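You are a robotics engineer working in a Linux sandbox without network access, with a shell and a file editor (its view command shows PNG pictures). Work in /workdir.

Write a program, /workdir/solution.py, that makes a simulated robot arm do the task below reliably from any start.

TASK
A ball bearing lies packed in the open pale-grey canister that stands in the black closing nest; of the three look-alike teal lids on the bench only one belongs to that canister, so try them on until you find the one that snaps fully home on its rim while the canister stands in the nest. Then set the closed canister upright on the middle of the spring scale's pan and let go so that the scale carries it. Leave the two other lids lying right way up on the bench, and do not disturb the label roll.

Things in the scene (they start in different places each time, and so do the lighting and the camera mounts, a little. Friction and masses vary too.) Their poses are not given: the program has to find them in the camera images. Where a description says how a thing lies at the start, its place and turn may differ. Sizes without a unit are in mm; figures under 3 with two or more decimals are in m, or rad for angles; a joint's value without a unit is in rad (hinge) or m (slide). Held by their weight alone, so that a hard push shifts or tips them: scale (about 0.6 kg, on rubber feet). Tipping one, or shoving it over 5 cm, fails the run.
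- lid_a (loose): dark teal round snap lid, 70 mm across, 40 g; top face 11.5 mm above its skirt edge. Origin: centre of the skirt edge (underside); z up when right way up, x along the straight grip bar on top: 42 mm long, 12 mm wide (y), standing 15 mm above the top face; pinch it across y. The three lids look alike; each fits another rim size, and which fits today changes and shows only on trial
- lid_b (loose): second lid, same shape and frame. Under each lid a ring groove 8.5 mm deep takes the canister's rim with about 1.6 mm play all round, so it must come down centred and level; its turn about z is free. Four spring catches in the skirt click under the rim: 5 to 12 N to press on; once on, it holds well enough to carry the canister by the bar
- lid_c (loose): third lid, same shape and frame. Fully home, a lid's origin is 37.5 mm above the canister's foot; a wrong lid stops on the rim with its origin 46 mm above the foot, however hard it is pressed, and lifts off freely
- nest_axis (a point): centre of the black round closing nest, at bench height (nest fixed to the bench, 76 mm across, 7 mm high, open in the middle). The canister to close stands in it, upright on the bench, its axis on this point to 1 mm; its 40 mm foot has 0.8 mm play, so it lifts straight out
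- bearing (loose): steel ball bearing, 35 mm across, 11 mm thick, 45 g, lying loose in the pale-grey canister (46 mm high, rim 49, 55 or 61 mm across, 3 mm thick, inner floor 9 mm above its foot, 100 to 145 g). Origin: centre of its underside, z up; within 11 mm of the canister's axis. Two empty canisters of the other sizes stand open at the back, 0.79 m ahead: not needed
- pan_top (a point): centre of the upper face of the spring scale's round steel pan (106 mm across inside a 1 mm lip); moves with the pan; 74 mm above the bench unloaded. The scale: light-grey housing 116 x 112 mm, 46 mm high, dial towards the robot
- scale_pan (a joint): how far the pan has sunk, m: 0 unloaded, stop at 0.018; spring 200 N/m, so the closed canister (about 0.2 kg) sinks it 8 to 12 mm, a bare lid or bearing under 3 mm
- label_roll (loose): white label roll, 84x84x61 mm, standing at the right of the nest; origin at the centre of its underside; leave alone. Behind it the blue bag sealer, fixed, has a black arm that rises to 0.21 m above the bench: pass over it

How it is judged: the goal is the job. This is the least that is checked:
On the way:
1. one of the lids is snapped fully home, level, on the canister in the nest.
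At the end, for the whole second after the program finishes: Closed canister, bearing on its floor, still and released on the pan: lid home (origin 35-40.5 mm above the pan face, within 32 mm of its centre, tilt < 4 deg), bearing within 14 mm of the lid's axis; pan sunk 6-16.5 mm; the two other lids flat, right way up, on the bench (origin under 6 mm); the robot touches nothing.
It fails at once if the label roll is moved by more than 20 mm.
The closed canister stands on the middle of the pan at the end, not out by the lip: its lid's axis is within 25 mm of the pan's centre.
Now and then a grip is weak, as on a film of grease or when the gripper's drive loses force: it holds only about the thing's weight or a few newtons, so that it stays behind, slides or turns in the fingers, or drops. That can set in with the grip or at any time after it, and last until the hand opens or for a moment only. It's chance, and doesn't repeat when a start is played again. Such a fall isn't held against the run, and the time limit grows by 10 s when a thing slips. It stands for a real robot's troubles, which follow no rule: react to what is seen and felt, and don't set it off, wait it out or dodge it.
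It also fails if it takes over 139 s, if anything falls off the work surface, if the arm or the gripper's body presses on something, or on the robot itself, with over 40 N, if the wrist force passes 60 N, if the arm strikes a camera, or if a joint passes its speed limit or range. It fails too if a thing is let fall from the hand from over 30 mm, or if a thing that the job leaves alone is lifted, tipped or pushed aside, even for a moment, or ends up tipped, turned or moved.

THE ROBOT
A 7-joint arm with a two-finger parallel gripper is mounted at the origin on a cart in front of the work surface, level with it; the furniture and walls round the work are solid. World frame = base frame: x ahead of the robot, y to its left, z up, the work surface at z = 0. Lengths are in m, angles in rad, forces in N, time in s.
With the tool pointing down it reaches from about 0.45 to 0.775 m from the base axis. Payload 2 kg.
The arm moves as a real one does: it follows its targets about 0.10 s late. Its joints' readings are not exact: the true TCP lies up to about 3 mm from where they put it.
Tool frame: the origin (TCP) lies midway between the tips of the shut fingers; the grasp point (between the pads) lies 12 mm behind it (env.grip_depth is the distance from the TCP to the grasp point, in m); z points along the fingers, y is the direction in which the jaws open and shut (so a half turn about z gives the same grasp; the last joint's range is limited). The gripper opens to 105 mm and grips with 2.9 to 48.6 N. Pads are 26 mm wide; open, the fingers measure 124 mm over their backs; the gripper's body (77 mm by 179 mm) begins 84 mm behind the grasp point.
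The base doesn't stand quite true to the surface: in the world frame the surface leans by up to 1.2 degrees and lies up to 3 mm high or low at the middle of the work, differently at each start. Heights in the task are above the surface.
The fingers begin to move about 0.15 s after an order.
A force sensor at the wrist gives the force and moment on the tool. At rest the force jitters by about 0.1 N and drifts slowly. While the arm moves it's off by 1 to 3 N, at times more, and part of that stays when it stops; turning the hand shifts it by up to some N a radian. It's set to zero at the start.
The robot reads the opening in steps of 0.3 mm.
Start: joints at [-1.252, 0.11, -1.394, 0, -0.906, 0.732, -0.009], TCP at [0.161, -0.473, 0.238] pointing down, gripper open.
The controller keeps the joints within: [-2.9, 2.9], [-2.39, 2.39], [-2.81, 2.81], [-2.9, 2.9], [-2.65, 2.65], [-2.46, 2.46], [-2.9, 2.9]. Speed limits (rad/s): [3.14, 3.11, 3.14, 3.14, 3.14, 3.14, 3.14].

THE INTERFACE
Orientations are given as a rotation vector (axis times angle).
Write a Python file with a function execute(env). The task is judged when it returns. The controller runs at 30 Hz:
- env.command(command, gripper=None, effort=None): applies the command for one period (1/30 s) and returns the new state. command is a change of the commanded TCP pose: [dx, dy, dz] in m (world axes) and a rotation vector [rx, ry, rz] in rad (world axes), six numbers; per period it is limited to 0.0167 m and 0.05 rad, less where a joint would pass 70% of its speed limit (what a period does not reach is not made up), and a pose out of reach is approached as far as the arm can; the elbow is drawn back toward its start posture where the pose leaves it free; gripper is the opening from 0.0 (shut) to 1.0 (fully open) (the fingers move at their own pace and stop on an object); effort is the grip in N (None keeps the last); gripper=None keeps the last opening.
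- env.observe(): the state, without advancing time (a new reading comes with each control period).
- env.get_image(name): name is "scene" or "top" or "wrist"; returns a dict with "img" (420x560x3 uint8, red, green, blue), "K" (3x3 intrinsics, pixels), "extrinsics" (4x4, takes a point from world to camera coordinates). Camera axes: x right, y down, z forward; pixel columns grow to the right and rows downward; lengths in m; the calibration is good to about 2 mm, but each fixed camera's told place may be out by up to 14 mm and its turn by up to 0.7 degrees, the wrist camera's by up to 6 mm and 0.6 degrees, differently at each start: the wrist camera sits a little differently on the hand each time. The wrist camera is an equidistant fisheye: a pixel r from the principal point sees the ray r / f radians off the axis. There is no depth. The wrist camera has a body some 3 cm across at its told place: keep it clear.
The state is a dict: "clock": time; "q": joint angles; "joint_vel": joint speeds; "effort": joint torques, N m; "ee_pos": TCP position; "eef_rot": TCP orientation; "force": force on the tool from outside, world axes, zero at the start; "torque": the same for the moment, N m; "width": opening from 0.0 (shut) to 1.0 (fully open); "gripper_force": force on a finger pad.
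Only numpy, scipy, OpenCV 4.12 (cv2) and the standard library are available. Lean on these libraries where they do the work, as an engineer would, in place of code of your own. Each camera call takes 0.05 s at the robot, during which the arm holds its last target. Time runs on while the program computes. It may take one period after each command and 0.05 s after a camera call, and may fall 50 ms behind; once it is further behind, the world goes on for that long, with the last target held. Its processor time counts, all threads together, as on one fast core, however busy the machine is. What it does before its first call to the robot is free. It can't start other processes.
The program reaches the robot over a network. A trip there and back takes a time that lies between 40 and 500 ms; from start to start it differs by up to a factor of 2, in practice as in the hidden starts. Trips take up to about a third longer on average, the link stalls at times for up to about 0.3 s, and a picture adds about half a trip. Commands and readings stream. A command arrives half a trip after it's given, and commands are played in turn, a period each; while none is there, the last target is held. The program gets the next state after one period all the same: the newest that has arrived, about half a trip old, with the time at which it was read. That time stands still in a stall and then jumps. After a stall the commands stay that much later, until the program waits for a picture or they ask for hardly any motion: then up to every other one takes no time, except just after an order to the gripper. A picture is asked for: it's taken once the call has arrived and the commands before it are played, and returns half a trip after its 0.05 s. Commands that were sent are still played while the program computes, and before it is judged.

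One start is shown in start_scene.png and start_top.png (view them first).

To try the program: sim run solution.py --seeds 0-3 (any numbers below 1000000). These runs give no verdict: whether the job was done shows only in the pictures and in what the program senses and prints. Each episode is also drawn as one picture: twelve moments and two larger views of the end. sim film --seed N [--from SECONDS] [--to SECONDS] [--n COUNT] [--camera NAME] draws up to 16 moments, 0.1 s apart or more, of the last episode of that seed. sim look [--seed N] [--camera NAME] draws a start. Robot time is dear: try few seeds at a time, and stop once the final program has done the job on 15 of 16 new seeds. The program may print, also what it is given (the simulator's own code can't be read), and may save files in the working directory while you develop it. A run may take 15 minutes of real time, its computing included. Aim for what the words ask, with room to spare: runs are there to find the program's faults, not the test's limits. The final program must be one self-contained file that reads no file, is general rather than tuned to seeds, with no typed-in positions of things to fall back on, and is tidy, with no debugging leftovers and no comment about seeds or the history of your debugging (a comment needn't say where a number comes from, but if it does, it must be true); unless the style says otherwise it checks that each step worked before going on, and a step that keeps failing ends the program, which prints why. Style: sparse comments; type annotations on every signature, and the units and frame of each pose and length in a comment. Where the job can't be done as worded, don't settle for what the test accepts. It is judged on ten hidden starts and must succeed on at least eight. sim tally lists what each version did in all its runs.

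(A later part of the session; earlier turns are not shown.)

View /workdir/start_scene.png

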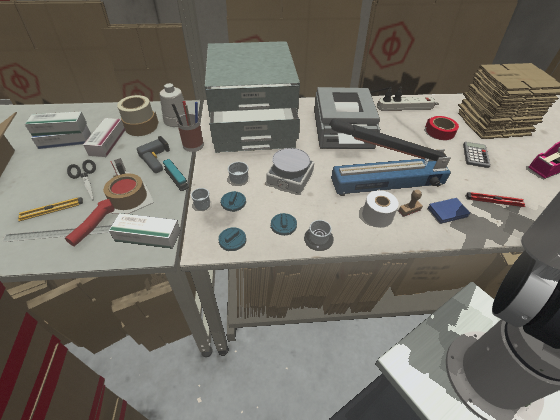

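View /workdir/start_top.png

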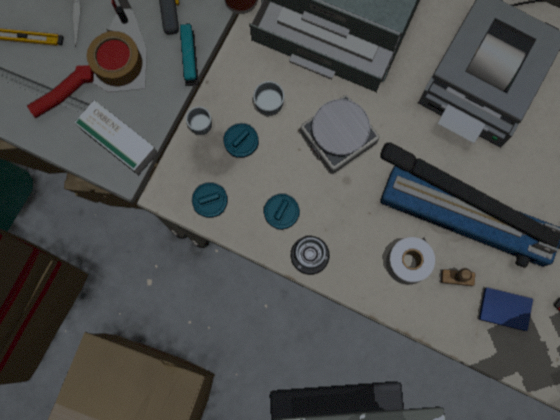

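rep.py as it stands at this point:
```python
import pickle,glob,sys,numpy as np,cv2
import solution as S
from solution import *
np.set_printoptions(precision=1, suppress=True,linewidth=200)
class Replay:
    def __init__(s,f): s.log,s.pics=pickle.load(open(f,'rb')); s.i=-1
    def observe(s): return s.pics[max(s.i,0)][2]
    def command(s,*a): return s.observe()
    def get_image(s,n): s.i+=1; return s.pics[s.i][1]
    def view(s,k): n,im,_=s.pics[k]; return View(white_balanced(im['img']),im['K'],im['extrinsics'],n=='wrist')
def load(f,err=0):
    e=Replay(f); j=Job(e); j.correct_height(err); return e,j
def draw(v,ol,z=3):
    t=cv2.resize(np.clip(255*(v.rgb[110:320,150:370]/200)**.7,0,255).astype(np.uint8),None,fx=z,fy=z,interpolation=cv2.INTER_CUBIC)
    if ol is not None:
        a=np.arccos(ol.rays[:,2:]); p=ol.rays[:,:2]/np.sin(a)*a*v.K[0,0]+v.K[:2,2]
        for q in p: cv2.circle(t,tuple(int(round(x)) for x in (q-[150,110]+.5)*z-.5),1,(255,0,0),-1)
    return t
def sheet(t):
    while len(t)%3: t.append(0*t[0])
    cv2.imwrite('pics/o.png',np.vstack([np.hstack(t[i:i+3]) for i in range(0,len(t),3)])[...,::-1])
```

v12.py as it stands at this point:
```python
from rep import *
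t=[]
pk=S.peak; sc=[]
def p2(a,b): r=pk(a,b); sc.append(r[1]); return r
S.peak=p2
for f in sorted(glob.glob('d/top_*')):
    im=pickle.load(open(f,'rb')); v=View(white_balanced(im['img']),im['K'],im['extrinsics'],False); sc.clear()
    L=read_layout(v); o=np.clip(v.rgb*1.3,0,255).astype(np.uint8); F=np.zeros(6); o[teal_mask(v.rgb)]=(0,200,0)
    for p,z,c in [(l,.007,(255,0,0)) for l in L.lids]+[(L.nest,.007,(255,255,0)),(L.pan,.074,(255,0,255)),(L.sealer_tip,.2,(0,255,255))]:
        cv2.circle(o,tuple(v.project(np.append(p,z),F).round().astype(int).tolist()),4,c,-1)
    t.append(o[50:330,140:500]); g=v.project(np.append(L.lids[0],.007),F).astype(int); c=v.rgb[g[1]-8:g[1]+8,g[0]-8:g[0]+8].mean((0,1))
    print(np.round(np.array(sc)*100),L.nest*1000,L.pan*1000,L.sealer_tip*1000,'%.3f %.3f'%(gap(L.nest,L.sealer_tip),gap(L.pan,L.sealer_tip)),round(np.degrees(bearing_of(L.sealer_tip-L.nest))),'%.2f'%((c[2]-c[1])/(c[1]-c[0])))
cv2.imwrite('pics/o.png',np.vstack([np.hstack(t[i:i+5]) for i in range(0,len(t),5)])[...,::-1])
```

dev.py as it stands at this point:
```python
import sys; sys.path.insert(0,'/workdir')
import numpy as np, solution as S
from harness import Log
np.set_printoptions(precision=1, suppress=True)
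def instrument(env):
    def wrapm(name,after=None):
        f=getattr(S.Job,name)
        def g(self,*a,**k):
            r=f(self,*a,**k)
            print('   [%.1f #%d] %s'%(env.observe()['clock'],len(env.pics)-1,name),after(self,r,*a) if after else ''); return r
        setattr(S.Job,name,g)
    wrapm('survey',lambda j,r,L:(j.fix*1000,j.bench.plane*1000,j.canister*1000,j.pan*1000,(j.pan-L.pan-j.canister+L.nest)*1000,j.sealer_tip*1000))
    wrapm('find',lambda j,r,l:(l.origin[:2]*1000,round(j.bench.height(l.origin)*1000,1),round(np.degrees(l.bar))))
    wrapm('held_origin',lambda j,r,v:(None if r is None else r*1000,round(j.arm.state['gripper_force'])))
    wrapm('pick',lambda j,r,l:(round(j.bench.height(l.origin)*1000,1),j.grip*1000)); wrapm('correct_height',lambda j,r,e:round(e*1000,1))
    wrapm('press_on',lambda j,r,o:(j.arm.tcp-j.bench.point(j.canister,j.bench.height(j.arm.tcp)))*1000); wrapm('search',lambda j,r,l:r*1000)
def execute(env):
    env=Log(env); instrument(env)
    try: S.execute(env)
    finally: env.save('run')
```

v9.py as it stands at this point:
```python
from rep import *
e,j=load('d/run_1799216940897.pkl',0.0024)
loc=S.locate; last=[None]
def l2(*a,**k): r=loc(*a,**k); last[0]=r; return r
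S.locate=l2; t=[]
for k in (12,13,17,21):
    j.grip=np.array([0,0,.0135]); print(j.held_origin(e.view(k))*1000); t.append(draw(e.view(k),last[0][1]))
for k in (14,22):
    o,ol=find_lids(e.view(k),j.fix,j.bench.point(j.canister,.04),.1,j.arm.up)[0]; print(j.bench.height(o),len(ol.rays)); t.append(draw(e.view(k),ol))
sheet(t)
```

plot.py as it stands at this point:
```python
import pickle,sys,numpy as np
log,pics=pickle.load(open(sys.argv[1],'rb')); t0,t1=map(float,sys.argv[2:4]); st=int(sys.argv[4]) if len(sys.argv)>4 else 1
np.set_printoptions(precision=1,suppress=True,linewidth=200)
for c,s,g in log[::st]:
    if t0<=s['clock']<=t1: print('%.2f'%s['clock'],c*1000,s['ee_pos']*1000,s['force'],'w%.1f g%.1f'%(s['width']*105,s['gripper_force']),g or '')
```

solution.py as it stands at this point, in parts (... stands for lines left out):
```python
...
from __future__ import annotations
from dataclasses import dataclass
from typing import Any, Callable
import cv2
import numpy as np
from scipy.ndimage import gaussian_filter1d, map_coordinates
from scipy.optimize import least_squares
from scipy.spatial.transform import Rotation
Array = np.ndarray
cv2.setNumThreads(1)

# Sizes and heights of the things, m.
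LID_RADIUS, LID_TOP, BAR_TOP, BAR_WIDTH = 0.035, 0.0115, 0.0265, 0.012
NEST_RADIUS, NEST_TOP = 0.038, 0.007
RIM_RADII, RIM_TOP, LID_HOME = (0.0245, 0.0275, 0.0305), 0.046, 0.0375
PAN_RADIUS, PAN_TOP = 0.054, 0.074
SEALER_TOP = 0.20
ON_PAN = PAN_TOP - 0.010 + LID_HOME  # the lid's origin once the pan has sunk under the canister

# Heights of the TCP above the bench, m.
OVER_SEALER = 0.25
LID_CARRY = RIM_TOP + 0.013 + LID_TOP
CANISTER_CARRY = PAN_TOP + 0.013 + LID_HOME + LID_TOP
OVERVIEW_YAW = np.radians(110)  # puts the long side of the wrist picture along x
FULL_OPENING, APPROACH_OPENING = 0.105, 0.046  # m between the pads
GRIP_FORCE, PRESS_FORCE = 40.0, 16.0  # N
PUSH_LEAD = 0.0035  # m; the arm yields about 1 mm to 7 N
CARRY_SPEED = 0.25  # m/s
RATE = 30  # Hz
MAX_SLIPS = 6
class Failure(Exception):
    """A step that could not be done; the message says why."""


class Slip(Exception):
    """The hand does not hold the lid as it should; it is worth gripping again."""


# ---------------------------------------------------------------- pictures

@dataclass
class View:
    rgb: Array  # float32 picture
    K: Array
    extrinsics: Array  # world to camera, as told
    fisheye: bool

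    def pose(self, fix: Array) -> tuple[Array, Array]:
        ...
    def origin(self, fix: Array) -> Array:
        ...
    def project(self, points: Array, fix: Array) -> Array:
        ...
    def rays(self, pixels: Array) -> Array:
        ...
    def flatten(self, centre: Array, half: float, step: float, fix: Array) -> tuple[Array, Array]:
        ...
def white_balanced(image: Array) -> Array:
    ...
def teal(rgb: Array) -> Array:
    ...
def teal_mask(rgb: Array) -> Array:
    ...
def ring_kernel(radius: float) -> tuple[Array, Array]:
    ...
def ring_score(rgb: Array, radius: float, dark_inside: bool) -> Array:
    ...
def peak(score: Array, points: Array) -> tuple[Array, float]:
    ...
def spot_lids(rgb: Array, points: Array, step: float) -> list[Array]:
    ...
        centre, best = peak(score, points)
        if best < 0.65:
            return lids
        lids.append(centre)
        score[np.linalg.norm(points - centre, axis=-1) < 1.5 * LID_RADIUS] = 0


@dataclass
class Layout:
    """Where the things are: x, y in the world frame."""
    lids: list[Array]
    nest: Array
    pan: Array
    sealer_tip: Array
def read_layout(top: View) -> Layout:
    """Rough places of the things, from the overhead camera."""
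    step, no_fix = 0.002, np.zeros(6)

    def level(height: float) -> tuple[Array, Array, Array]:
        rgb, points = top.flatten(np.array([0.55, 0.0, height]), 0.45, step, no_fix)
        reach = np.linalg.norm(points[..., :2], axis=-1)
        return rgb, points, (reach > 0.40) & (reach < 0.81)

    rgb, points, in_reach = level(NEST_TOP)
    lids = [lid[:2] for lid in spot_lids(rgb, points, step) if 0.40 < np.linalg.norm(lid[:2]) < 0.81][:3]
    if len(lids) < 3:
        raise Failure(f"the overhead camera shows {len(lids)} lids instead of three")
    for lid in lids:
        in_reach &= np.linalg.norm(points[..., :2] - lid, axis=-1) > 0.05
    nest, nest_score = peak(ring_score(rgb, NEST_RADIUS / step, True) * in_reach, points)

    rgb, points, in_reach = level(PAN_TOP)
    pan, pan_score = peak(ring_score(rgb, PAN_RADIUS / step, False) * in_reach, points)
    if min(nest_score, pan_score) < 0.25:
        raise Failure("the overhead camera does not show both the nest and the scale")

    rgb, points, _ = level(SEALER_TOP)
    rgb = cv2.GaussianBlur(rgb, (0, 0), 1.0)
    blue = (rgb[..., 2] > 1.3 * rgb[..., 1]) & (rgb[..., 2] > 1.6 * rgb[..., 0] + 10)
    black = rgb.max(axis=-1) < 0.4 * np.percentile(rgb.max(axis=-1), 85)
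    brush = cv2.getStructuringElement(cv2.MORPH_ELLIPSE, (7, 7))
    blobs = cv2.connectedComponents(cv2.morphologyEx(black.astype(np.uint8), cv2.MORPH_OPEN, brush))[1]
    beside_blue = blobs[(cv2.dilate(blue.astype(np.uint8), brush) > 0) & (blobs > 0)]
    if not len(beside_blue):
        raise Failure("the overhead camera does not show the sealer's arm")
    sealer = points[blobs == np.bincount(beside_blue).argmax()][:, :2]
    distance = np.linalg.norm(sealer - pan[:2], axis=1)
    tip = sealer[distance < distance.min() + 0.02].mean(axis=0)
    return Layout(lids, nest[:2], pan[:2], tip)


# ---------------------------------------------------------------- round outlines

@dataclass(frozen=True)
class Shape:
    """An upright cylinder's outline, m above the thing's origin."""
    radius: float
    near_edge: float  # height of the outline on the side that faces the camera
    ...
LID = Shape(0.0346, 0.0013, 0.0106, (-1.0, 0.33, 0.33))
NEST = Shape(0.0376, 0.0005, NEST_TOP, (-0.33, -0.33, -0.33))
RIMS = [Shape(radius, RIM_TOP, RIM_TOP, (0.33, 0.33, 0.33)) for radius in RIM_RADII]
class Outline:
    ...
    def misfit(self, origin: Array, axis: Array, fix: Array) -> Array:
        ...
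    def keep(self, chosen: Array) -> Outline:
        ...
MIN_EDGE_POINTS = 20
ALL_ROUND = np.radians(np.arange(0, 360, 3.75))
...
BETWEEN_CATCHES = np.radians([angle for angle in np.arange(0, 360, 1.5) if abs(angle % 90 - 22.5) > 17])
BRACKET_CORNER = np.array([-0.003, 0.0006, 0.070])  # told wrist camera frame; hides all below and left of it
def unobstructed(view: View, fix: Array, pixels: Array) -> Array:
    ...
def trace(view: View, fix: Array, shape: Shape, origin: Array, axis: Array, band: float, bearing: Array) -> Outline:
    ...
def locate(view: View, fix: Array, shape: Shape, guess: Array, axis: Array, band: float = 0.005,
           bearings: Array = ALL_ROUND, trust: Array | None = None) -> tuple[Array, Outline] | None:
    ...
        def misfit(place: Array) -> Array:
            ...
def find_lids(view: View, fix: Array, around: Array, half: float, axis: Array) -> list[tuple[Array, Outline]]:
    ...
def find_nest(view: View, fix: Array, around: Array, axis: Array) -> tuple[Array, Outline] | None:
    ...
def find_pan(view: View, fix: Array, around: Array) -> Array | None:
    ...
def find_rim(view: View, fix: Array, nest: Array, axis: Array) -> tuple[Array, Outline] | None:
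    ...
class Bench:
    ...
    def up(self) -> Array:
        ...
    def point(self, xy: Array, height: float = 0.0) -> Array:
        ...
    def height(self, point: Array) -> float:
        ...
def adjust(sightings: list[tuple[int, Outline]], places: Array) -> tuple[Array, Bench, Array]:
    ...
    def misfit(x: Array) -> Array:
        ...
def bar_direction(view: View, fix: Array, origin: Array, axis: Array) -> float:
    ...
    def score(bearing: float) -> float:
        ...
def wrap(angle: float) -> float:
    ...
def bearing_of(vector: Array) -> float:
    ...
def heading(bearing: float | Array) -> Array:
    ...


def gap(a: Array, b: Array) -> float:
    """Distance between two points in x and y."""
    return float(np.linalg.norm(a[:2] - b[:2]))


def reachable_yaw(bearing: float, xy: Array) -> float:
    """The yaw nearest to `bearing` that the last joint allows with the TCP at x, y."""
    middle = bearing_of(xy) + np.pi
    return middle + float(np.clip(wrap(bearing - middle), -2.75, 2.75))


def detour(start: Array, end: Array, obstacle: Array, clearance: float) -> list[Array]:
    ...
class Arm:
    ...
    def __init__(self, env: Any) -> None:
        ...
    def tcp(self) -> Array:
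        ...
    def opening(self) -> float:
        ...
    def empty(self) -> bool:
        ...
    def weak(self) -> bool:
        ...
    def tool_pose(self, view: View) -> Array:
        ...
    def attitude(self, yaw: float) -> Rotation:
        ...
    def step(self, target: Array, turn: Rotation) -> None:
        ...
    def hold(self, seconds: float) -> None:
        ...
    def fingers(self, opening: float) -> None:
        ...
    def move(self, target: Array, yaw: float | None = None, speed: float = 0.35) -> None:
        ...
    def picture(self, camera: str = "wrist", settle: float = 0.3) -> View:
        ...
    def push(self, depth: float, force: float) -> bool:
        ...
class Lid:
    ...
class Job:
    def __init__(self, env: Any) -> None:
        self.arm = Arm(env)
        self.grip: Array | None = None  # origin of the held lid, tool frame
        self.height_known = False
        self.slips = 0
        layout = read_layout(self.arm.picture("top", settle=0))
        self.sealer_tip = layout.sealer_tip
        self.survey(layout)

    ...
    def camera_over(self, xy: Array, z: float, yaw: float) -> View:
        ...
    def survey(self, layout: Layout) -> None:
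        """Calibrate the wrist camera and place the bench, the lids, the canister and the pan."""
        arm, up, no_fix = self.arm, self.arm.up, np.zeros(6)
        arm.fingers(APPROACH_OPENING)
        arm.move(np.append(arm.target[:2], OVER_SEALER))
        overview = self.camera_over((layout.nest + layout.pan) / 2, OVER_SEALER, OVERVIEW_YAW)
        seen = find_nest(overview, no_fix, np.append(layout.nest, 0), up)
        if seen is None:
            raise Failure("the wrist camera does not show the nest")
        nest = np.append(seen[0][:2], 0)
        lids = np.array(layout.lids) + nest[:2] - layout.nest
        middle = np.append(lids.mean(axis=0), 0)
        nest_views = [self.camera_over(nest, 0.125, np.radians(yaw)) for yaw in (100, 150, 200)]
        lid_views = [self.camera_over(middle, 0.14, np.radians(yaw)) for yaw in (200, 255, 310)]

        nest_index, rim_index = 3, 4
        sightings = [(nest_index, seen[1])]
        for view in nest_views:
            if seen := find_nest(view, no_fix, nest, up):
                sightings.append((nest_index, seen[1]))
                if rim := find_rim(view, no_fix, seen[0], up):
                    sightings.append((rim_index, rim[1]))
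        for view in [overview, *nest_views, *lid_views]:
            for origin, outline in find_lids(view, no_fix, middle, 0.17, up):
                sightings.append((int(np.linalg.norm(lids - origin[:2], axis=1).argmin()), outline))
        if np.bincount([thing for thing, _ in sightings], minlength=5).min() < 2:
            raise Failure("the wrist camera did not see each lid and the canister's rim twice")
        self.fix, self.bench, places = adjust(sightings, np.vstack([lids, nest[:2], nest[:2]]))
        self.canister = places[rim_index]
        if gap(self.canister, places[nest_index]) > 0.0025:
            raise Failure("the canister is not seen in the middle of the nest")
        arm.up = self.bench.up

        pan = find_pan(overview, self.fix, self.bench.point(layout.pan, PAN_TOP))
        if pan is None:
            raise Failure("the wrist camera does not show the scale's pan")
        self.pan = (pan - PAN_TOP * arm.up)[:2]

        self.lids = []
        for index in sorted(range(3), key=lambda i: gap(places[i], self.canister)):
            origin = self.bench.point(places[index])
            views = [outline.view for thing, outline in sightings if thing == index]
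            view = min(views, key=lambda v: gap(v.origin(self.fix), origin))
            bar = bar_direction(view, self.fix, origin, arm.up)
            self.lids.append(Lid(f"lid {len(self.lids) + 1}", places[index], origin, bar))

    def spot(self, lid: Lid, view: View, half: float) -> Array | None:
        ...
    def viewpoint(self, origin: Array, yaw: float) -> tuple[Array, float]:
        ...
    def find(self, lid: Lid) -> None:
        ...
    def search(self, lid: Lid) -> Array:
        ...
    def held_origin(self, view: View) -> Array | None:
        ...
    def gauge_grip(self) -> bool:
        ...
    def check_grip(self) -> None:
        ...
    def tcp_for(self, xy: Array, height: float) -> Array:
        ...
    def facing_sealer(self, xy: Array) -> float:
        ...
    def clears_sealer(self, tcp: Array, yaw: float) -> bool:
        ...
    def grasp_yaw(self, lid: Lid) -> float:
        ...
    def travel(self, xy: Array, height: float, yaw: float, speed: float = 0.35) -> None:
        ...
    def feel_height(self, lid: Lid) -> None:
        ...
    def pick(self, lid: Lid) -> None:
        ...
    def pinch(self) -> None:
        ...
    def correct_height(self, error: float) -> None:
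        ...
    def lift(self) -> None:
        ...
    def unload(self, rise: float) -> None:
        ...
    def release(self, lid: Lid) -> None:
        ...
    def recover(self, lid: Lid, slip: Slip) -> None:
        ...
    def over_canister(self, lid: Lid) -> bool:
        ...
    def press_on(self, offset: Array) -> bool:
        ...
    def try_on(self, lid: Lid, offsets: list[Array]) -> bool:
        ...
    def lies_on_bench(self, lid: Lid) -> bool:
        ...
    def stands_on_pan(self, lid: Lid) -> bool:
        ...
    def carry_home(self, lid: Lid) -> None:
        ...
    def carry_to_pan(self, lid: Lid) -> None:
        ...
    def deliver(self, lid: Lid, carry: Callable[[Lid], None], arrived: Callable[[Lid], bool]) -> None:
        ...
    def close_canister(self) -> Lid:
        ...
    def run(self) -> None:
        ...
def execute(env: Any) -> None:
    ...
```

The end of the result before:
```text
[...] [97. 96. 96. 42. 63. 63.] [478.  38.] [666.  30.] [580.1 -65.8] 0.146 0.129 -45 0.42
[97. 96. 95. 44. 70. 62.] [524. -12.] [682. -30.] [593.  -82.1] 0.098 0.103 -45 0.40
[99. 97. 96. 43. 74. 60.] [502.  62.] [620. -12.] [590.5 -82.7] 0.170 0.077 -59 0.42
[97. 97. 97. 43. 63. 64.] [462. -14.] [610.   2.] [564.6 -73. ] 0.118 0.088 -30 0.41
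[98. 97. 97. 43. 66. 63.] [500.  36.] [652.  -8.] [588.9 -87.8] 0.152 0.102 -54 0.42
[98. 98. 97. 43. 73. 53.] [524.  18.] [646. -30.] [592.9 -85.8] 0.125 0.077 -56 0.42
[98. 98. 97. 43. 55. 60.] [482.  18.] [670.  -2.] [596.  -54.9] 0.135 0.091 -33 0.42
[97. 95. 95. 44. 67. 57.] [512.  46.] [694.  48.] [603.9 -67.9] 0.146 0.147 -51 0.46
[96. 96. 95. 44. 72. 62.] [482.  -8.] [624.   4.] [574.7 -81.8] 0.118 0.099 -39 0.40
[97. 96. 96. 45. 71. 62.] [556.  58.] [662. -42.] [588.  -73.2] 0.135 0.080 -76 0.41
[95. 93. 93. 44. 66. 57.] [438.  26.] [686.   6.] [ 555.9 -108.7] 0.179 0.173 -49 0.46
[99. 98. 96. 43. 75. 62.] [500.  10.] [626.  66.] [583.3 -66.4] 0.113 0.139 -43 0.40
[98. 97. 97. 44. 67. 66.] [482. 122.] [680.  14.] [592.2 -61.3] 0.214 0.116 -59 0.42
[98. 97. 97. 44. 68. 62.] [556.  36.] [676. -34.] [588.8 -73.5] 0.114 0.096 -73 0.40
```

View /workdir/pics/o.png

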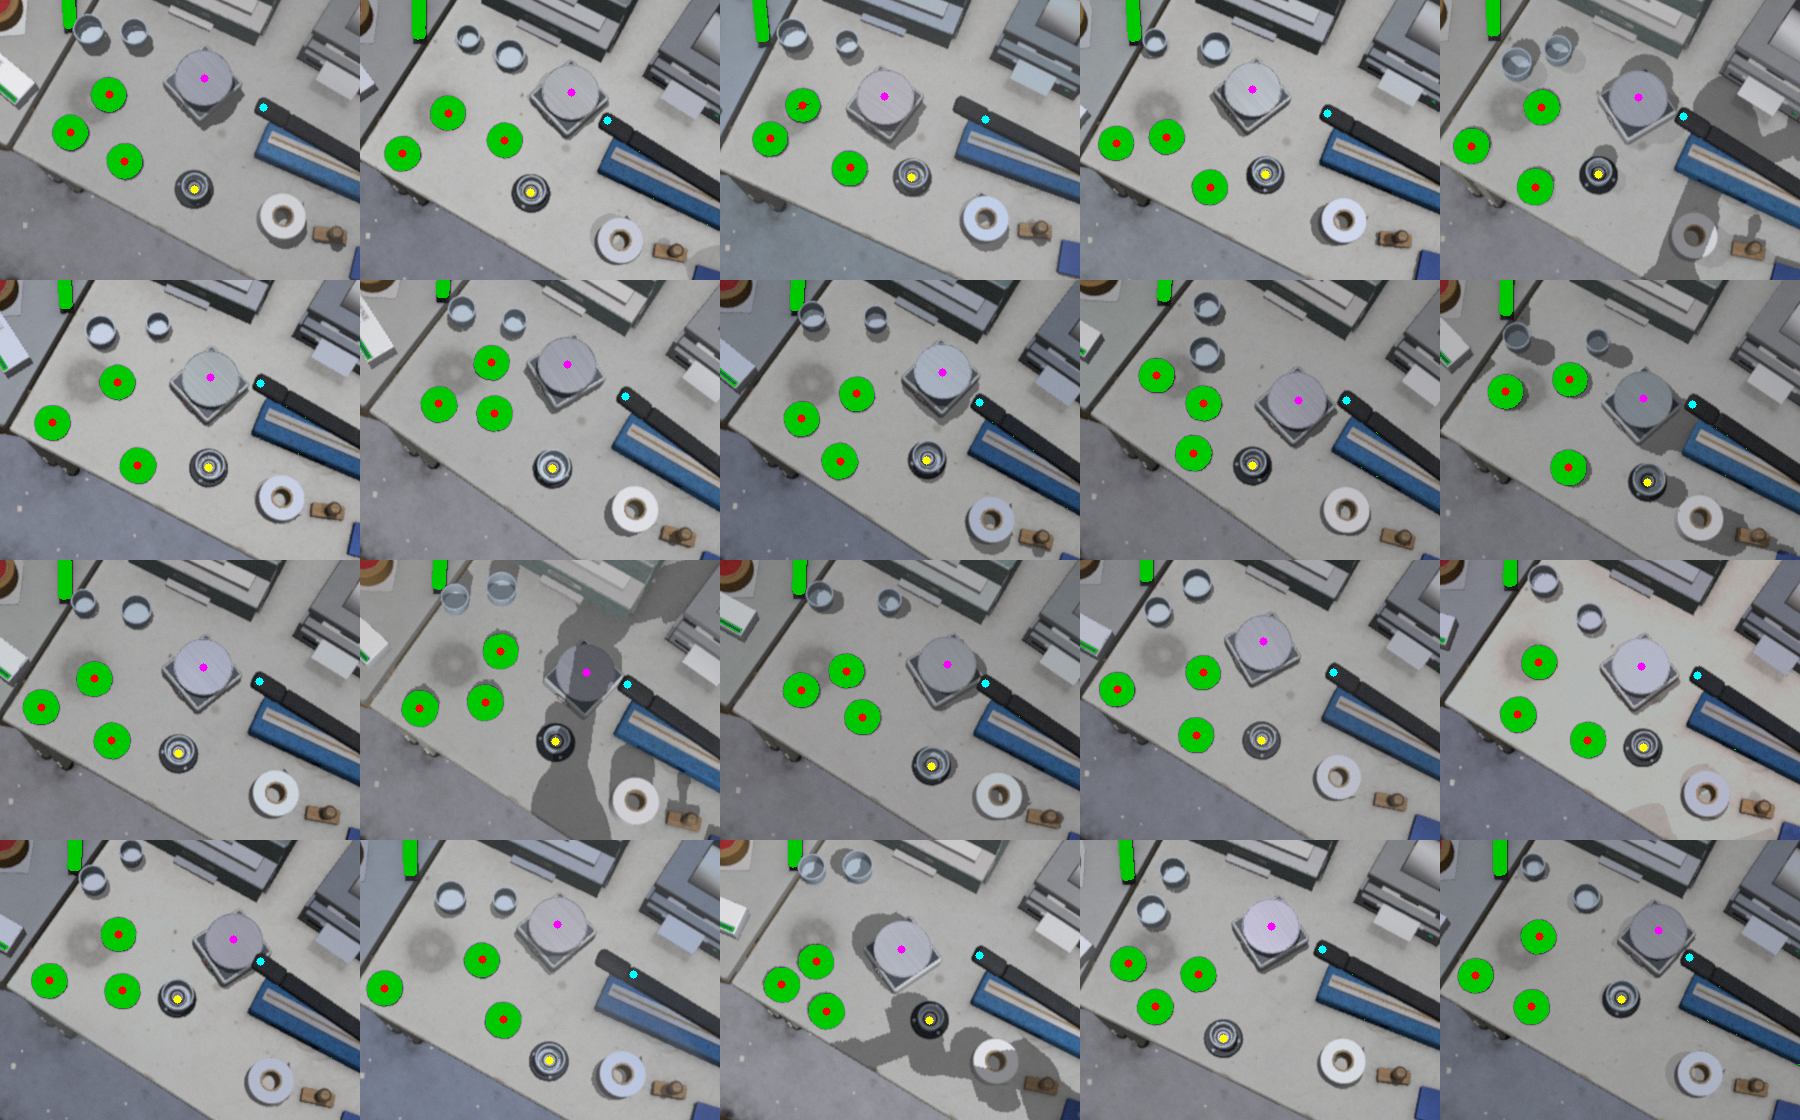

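```bash
cd /workdir; cat > v13.py <<'E'
from rep import *
for f in sorted(glob.glob('d/top_*')):
    im=pickle.load(open(f,'rb')); v=View(white_balanced(im['img']),im['K'],im['extrinsics'],False); L=read_layout(v)
    rgb,points=v.flatten(np.array([.55,0,.06]),.45,.002,np.zeros(6))
    red,green,blue=cv2.split(cv2.GaussianBlur(rgb,(0,0),1.0))
    m=((blue-green>0.6*(green-red))&(blue>1.35*red+8)).astype(np.uint8)
    m=cv2.morphologyEx(m,cv2.MORPH_OPEN,np.ones((3,3)))
    n,lab,st,_=cv2.connectedComponentsWithStats(m)
    P=points[lab==1+st[1:,4].argmax()][:,:2]
    c=cv2.boxPoints(cv2.minAreaRect(P.astype(np.float32))); 
    if gap(c[0],c[1])>gap(c[1],c[2]): c=np.roll(c,1,0)
    ends=sorted([c[:2].mean(0),c[2:].mean(0)],key=lambda e:gap(e,L.pan)); u=(ends[0]-ends[1])/gap(*ends)
    d=L.sealer_tip-ends[0]
    print(np.sort(st[1:,4])[-3:],round(gap(c[0],c[1])*1000),round(gap(*ends)*1000),round(np.degrees(bearing_of(u))),ends[0]*1000,np.array([d@u,d@[u[1],-u[0]]])*1000)
E
python3 v13.py
```

```text
[  16 1286 2890] 70 410 61 [584.1 -79. ] [20.5 14.1]
[  16 1257 2841] 74 331 62 [568.4 -62.2] [23.  14.8]
[1286 2594] 71 333 63 [ 566.4 -110.2] [-19.7   4.7]
[   9 1310 3022] 78 334 63 [568.4 -90.2] [25.1 10.7]
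[1294 3044] 79 332 61 [563.5 -95.7] [22.8 14.2]
[   9 1305 3249] 77 420 60 [582.3 -68.7] [22.9 13.1]
[   9 1293 3191] 77 399 63 [553.7 -80.7] [25.1 16.9]
[  31 1314 3012] 76 335 63 [ 566.4 -100.2] [28.1 15.7]
[  99 1293 3059] 79 334 63 [568.8 -98.4] [23.7 12.4]
[  51 1305 2974] 77 335 62 [544.6 -87.4] [22.1 10.9]
[   9 1343 3278] 80 383 63 [ 565.2 -107.6] [28.3 12.3]
[  16 1338 3120] 75 388 61 [ 566.9 -101.2] [26.  15.2]
[  16 1311 3219] 79 413 61 [573.9 -70.9] [24.6 11.8]
[   9 1264 2635] 71 335 60 [581.7 -80.7] [22.1 12.9]
[  23 1290 2974] 76 336 63 [ 551.2 -100.6] [27.4 12.6]
[  23 1313 3029] 76 336 63 [560.8 -89.4] [26.7 17.1]
[1274 2285] 62 331 62 [561.6 -77. ] [-30.6  10. ]
[  24 1280 3032] 71 404 62 [557.4 -80.1] [24.1 16.6]
[1299 2967] 76 332 63 [567.2 -74.6] [23.1 16.4]
[  24 1294 2910] 74 334 63 [561.2 -86.6] [24.  18.8]
```

```bash
cd /workdir; python3 - <<'E'
s=open('solution.py').read()
def rep(a,b):
    global s
    assert s.count(a)==1,(s.count(a),a)
    s=s.replace(a,b)
def between(a,b,new):
    global s
    i=s.index(a); j=s.index(b,i); s=s[:i]+new+s[j:]
between("    rgb, points, _ = level(SEALER_TOP)","# ---------------------------------------------------------------- round",'''    rgb, points, _ = level(NEST_TOP)
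    return Layout(lids, nest[:2], pan[:2], spot_sealer_tip(rgb, points, pan))


''')
rep('''@dataclass
class Layout''','''def spot_sealer_tip(rgb: Array, points: Array, pan: Array) -> Array:
    """x, y of the raised end of the sealer's arm, which overhangs the blue body's end nearest the scale."""
    red, green, blue = cv2.split(cv2.GaussianBlur(rgb, (0, 0), 1.0))
    mask = ((blue - green > 0.6 * (green - red)) & (blue > 1.35 * red + 8)).astype(np.uint8)
    count, blobs, stats, _ = cv2.connectedComponentsWithStats(cv2.morphologyEx(mask, cv2.MORPH_OPEN, np.ones((3, 3))))
    if count < 2:
        raise Failure("the overhead camera does not show the sealer")
    body = points[blobs == 1 + stats[1:, cv2.CC_STAT_AREA].argmax()][:, :2]
    corners = cv2.boxPoints(cv2.minAreaRect(body.astype(np.float32))).astype(float)
    if gap(corners[0], corners[1]) > gap(corners[1], corners[2]):
        corners = np.roll(corners, 1, axis=0)
    near, far = sorted((corners[:2].mean(axis=0), corners[2:].mean(axis=0)), key=lambda end: gap(end, pan))
    return near + SEALER_OVERHANG * (near - far) / gap(near, far)


@dataclass
class Layout''')
rep("SEALER_TOP = 0.20","SEALER_OVERHANG = 0.025")
i=s.index("def wrap("); j=s.index("def reachable_yaw"); helpers=s[i:j]; s=s[:i]+s[j:]
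rep("# ---------------------------------------------------------------- pictures",helpers+"# ---------------------------------------------------------------- pictures")
rep('''        self.sealer_tip = layout.sealer_tip
''','')
rep('''        arm.up = self.bench.up
''','''        arm.up = self.bench.up
        self.sealer_tip = layout.sealer_tip + self.canister - layout.nest
''')
rep("self.bench.point(layout.pan, PAN_TOP))","self.bench.point(layout.pan + self.canister - layout.nest, PAN_TOP))")
open('solution.py','w').write(s)
E
python3 v12.py | cut -c1-100 | awk '{print}' | head -20; sim run dev.py --seeds 6,9,10,11 | grep -v -e drawn -e held_origin
```

```text
[98. 97. 96. 42. 71. 60.] [498.  50.] [702.  24.] [606. -64.] 0.157 0.130 -47 0.47
[96. 96. 96. 45. 70. 59.] [504.  78.] [686.   2.] [591.6 -46.8] 0.152 0.106 -55 0.41
[93. 92. 91. 42. 64. 59.] [508. -10.] [656.  30.] [590. -96.] 0.119 0.142 -46 0.50
[97. 97. 96. 43. 68. 58.] [528.  26.] [682.  46.] [592.9 -76.4] 0.121 0.151 -58 0.42
[97. 97. 97. 43. 71. 70.] [532.  60.] [664. -16.] [589.1 -80.5] 0.152 0.099 -68 0.41
[98. 98. 96. 44. 67. 60.] [494.  28.] [656.  18.] [604.6 -55.2] 0.138 0.089 -37 0.41
[97. 96. 96. 42. 63. 63.] [478.  38.] [666.  30.] [576.8 -64.4] 0.142 0.130 -46 0.42
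[97. 96. 95. 44. 70. 62.] [524. -12.] [682. -30.] [590. -85.] 0.098 0.107 -48 0.40
[99. 97. 96. 43. 74. 60.] [502.  62.] [620. -12.] [593.6 -83.8] 0.172 0.077 -58 0.42
[97. 97. 97. 43. 63. 64.] [462. -14.] [610.   2.] [569.9 -72.7] 0.123 0.085 -29 0.41
[98. 97. 97. 43. 66. 63.] [500.  36.] [652.  -8.] [590.5 -95.3] 0.159 0.107 -55 0.42
[98. 98. 97. 43. 73. 53.] [524.  18.] [646. -30.] [589.9 -87.8] 0.125 0.081 -58 0.42
[98. 98. 97. 43. 55. 60.] [482.  18.] [670.  -2.] [599.8 -56.8] 0.140 0.089 -32 0.42
[97. 95. 95. 44. 67. 57.] [512.  46.] [694.  48.] [602.8 -67.4] 0.145 0.147 -51 0.46
[96. 96. 95. 44. 72. 62.] [482.  -8.] [624.   4.] [574.8 -86.4] 0.121 0.103 -40 0.40
[97. 96. 96. 45. 71. 62.] [556.  58.] [662. -42.] [583.6 -75.8] 0.137 0.085 -78 0.41
[95. 93. 93. 44. 66. 57.] [438.  26.] [686.   6.] [585.8 -62.1] 0.172 0.121 -31 0.46
[99. 98. 96. 43. 75. 62.] [500.  10.] [626.  66.] [579.  -64.4] 0.109 0.139 -43 0.40
[98. 97. 97. 44. 67. 66.] [482. 122.] [680.  14.] [590.8 -59.4] 0.212 0.116 -59 0.42
[98. 97. 97. 44. 68. 62.] [556.  36.] [676. -34.] [584. -72.] 0.112 0.100 -75 0.40
seed 6: ran (41.37 s, 0.57 s of it while the program computed)
  peaks (forces smoothed over 0.04 s; joint_speed as a share of its limit): {'wrist_N': 26.07, 'joint_speed': 0.5}
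  printed:
       [15.0 #8] survey (array([  1.2,   0.5,  -2.5,  -4.1,  -1.4, -14.1]), array([  1.6, -13.7,  -0.4]), array([494.9,  66.1]), array([693.9,  -8.9]), array([-1., -1.]), array([592.9, -72.9]))
       [17.3 #9] find (array([596. , 228.6]), 0.3, 72)
       [21.0 #10] correct_height -1.2
       [23.1 #11] pick (-0.0, array([ 0.2,  0. , 11.5]))
    pressed down to 37.0 mm above the bench
       [32.3 #15] press_on [-0.8  1.1  0. ]
    lid 1 is home
       [39.9 #18] find (array([695.4,  -9.6]), 100.2, 36)
    the closed canister stands 2 mm from the middle of the pan, its lid 100 mm above the bench
    saved d/run_1799217767110.pkl
seed 9: ran (103.8 s, 0.71 s of it while the program computed)
  peaks (forces smoothed over 0.04 s; joint_speed as a share of its limit): {'wrist_N': 22.06, 'joint_speed': 0.54}
  printed:
       [15.8 #8] survey (array([  1.3,   0.5,   0.5,   4.8,   3.1, -11.3]), array([ -0.4, -14.2,  -6.8]), array([521.4,  26.8]), array([693.4,  -7.2]), array([-0.,  2.]), array([591.7, -74.5]))
       [17.8 #9] find (array([618.8, 137.4]), 0.8, 172)
       [22.1 #10] correct_height -2.8
       [24.2 #11] pick (-0.0, array([-0.7, -0. , 11.5]))
    lid 1: it has slid or turned in the fingers
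       [34.1 #15] find (array([522.2,  27.2]), 46.2, 123)
       [41.3 #17] pick (45.7, array([-0.2,  0. , 11.7]))
    pressed down to 45.5 mm above the bench
       [48.3 #21] press_on [ 1.9 -0.2 -0. ]
    lid 1 stops on the rim
       [55.8 #24] find (array([618.7, 137.7]), 1.6, 123)
       [58.2 #25] find (array([526.1, 211.8]), 0.8, 58)
       [61.2 #26] pick (0.0, array([ 0. ,  0. , 13.2]))
    pressed down to 45.8 mm above the bench
       [69.7 #30] press_on [ 0.2  0.7 -0. ]
    lid 2 stops on the rim
       [77.6 #33] find (array([526.1, 212.6]), 1.2, 123)
       [79.6 #34] find (array([646.4, 297.8]), 1.3, 132)
    lid 3: the grip is weak
       [84.3 #36] pick (0.0, array([ 0.2,  0. , 12.9]))
    pressed down to 36.9 mm above the bench
       [94.5 #40] press_on [-0.2  0.8 -0. ]
    lid 3 is home
       [102.2 #43] find (array([694.8,  -6.5]), 102.3, 36)
    the closed canister stands 2 mm from the middle of the pan, its lid 102 mm above the bench
    saved d/run_1799217914088.pkl
seed 10: ran (105.01 s, 0.7 s of it while the program computed)
  peaks (forces smoothed over 0.04 s; joint_speed as a share of its limit): {'wrist_N': 23.88, 'joint_speed': 0.51}
  printed:
       [16.2 #8] survey (array([ -3.7,   2.8,   2.2,  -1.6,  -4.3, -16.3]), array([-1.4, -4.7,  2.5]), array([526.5,  22.2]), array([694.5,  63.2]), array([0., 1.]), array([588.5, -70.8]))
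       [19.3 #9] find (array([553.6, 155.9]), -0.3, 10)
       [23.0 #10] correct_height 1.3
       [25.2 #11] pick (0.0, array([ 0.2,  0. , 13.2]))
    lid 1: the grip has lost its force
       [37.1 #15] find (array([525.6,  22. ]), 45.8, 120)
       [44.5 #17] pick (45.3, array([-0.2, -0. , 11.7]))
    pressed down to 47.2 mm above the bench
       [51.5 #21] press_on [ 2.1 -0.1 -0. ]
    lid 1 stops on the rim
       [59.4 #24] find (array([553.7, 155.8]), -0.5, 122)
       [61.0 #25] find (array([634.5, 247.1]), -0.5, 156)
       [64.0 #26] pick (0.0, array([-0.6,  0. , 13.1]))
    pressed down to 45.8 mm above the bench
       [72.4 #30] press_on [ 0.7 -0.8 -0. ]
    lid 2 stops on the rim
       [80.8 #33] find (array([634.3, 247.5]), -0.8, 123)
       [82.3 #34] find (array([584.4, 318.9]), 0.1, 99)
       [85.3 #35] pick (0.0, array([-0.3,  0. , 13.2]))
    pressed down to 36.6 mm above the bench
       [95.8 #39] press_on [-0.1  1.   0. ]
    lid 3 is home
       [103.4 #42] find (array([694.7,  62.3]), 99.8, 48)
    the closed canister stands 1 mm from the middle of the pan, its lid 100 mm above the bench
    saved d/run_1799217917446.pkl
seed 11: ran (43.24 s, 0.62 s of it while the program computed)
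  peaks (forces smoothed over 0.04 s; joint_speed as a share of its limit): {'wrist_N': 31.0, 'joint_speed': 0.51}
  printed:
       [15.9 #8] survey (array([ 0.2,  3.1,  5.2, -3.1,  7.9, -9.5]), array([-2.7,  5.1, -7.8]), array([458.7, -10.9]), array([655.7,  15.1]), array([-1., -0.]), array([590.7, -71.9]))
       [17.6 #9] find (array([576. , 113.9]), -0.5, 140)
       [21.8 #10] correct_height -2.0
       [23.9 #11] pick (-0.0, array([-0.2, -0. , 13.1]))
    pressed down to 37.0 mm above the bench
       [33.4 #15] press_on [ 0.1  0.2 -0. ]
    lid 1 is home
       [41.7 #18] find (array([655.3,  15.1]), 100.8, 51)
    the closed canister stands 0 mm from the middle of the pan, its lid 101 mm above the bench
    saved d/run_1799217767999.pkl
4 run
```

```bash
cd /workdir; cat > v9.py <<'E'
from rep import *
e,j=load('d/run_1799217914088.pkl',-0.0028)
loc=S.locate; last=[None]
def l2(*a,**k): r=loc(*a,**k); last[0]=r; return r
S.locate=l2; t=[]
for k in (12,13,14,20,29,39):
    j.grip=np.array([-.0006,0,.0115]); h=j.held_origin(e.view(k)); print(None if h is None else (h*1000,len(last[0][1].rays))); t.append(draw(e.view(k),last[0] and last[0][1]))
sheet(t)
E
python3 v9.py; python3 plot.py d/run_1799217917446.pkl 25 35 8;  python3 plot.py d/run_1799217917446.pkl 45 52 8
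```

View /workdir/pics/o.png

```text
(array([-0.6,  0.2, 10.8]), 77)
(array([-0.5,  0.2, 16.2]), 65)
(array([-0.6,  0.2, 16.3]), 37)
(array([-0. ,  0.1, 10.7]), 35)
(array([ 0.1,  0.2, 12.4]), 35)
(array([ 0.1,  0.2, 11.6]), 36)
25.33 [553.7 155.9  13.1] [554.  155.3  13.2] [ 0.2 -0.   1. ] w11.8 g39.9 
25.60 [553.7 155.8  21.4] [553.9 155.3  13.2] [ 0.2 -0.1  1.3] w11.8 g39.9 
25.87 [553.8 155.8  26.5] [554.1 155.4  14.8] [ 0.2 -0.  -0.9] w11.8 g39.9 
26.68 [553.8 155.8  26.6] [554.  155.3  27.2] [ 0.2 -0.5 -0.5] w11.8 g39.9 
26.96 [553.9 155.8  54.5] [554.  155.3  27.2] [ 0.1 -0.5 -0.6] w11.8 g39.9 
27.23 [553.9 155.7  70.5] [552.4 154.9  30.2] [ 0.3  0.3 -1.2] w11.8 g11.2 
27.48 [548.8 147.1  70.5] [555.8 155.9  68.2] [ 0.8 -0.4  1.2] w11.8 g10.9 
27.76 [538.7 130.   70.5] [555.1 154.7  72.9] [-0.1 -0.2 -0.2] w11.8 g10.9 
28.02 [528.5 112.9  70.5] [546.9 140.8  73.6] [-0.3 -0.9 -0.1] w11.8 g10.9 
28.29 [518.3  95.8  70.5] [537.1 123.9  73.8] [ 0.1  1.  -0.5] w11.8 g10.9 
28.56 [508.1  78.6  70.5] [527.  106.6  73.8] [ 0.9  0.3 -0.1] w11.8 g10.9 
28.82 [499.7  64.6  70.5] [516.8  89.3  73.8] [ 0.1 -0.3 -0.1] w11.8 g10.9 
29.09 [499.1  63.6  70.5] [506.6  72.3  73.9] [ 0.4 -0.9 -1.4] w11.8 g10.9 
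29.91 [504.9  55.   70.5] [498.9  63.2  71. ] [-0.1 -0.3 -0.7] w11.8 g10.9 
30.18 [526.1  23.2  70.3] [499.1  63.2  71.4] [ 0.3  0.2 -0.6] w11.8 g10.9 
30.45 [526.8  22.   70.3] [512.3  41.6  71.7] [ 0.1 -0.5 -1. ] w11.8 g10.9 
31.28 [526.8  22.   68.4] [526.9  20.9  70.8] [-0.1 -0.  -0.5] w11.8 g10.9 
31.55 [526.8  22.   67. ] [527.2  20.9  70.9] [-0.2 -0.1 -0.5] w11.8 g10.9 
31.82 [526.8  22.   66.7] [527.9  21.8  70.5] [ 0.3 -0.3 -0.3] w11.8 g10.9 
32.08 [526.8  22.   65.5] [528.3  22.   69. ] [ 0.4 -0.3 -0.4] w11.8 g10.9 
32.35 [526.8  22.1  63.9] [527.   21.9  67.3] [-0.  -0.4 -0.6] w11.8 g10.9 
32.62 [526.8  22.1  62.2] [527.   21.9  65.5] [-0.5 -0.3 -0.4] w11.8 g10.9 
32.88 [526.8  22.1  60.8] [526.9  21.9  63.9] [-0.1 -0.2 -0.1] w11.8 g10.9 
33.15 [526.8  22.1  59.3] [527.   21.9  62.8] [-0.3 -0.2 -0.3] w11.8 g10.9 
33.41 [526.8  22.1  57.4] [526.9  21.9  60.8] [-0.3  0.1 -0.3] w11.8 g10.9 
33.68 [526.8  22.1  55.8] [526.9  21.9  59.2] [ 0.3 -0.3 -0.4] w11.8 g10.9 
33.95 [526.8  22.1  54.1] [526.9  21.9  57.5] [ 0.2 -0.5  1.2] w11.8 g10.9 
34.22 [526.8  22.1  54.5] [527.   21.9  56.6] [-1.2 -0.5  8.8] w11.8 g11.7 
34.48 [526.8  22.1  59.7] [527.1  21.9  56.4] [-3.2 -1.9 18.2] w12.1 g12.1 
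34.75 [526.8  22.1  59.7] [527.1  21.9  56.4] [-3.1 -2.1 18.1] w12.1 g11.1 
45.24 [525.7  22.   71.6] [525.7  21.8  64.1] [-0.4 -0.5 -0.4] w11.8 g40.0 
46.07 [523.7  25.2  71.6] [525.8  21.8  72.3] [ 0.1 -0.3 -0.6] w11.8 g40.0 
46.33 [501.2  60.4  71.8] [525.8  21.8  72.3] [ 0.2 -0.4 -0.5] w11.8 g40.0 
46.60 [499.1  63.6  71.8] [517.1  38.6  74.4] [ 0.6 -0.1  0. ] w11.8 g40.0 
47.43 [504.9  55.   71.8] [499.1  64.3  72.9] [ 0.2 -0.3 -0.5] w11.8 g40.0 
47.70 [526.1  23.2  71.6] [499.1  64.   72.9] [ 0.1 -0.1 -0.5] w11.8 g40.0 
47.97 [526.9  22.   71.6] [511.7  40.2  70.9] [ 0.4 -1.  -0.1] w11.8 g40.0 
48.79 [526.8  22.   68.1] [526.7  20.8  71.7] [ 0.3 -0.3 -0.7] w11.8 g40.0 
49.06 [526.8  22.1  60.6] [526.9  20.8  71.8] [ 0.  -0.1 -0.5] w11.8 g40.0 
49.33 [526.8  22.1  60.5] [530.4  21.9  69.4] [ 0.4 -0.3  0.2] w11.8 g40.0 
50.16 [526.8  22.1  59.1] [527.   21.9  61.3] [ 0.4 -0.  -0.6] w11.8 g40.0 
50.42 [526.8  22.1  57.5] [526.9  21.9  60.9] [ 0.3  0.2 -0.4] w11.8 g40.0 
50.69 [526.8  22.1  55.3] [526.8  21.9  58.9] [-0.5 -0.1  4.5] w11.8 g40.0 
50.96 [526.8  22.1  55.1] [527.6  21.9  58.7] [-2.  -0.7 11.7] w11.8 g40.0 
51.23 [526.8  22.1  55.9] [528.8  21.9  58.6] [-2.1 -1.5 16.3] w11.8 g40.0 
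51.49 [526.8  22.1  59.6] [528.9  21.9  58.6] [-2.4 -1.5 17.7] w11.8 g40.0 
51.76 [526.8  22.1  63.5] [528.9  21.9  58.6] [-2.5 -1.3 17.6] w11.8 g40.0
```

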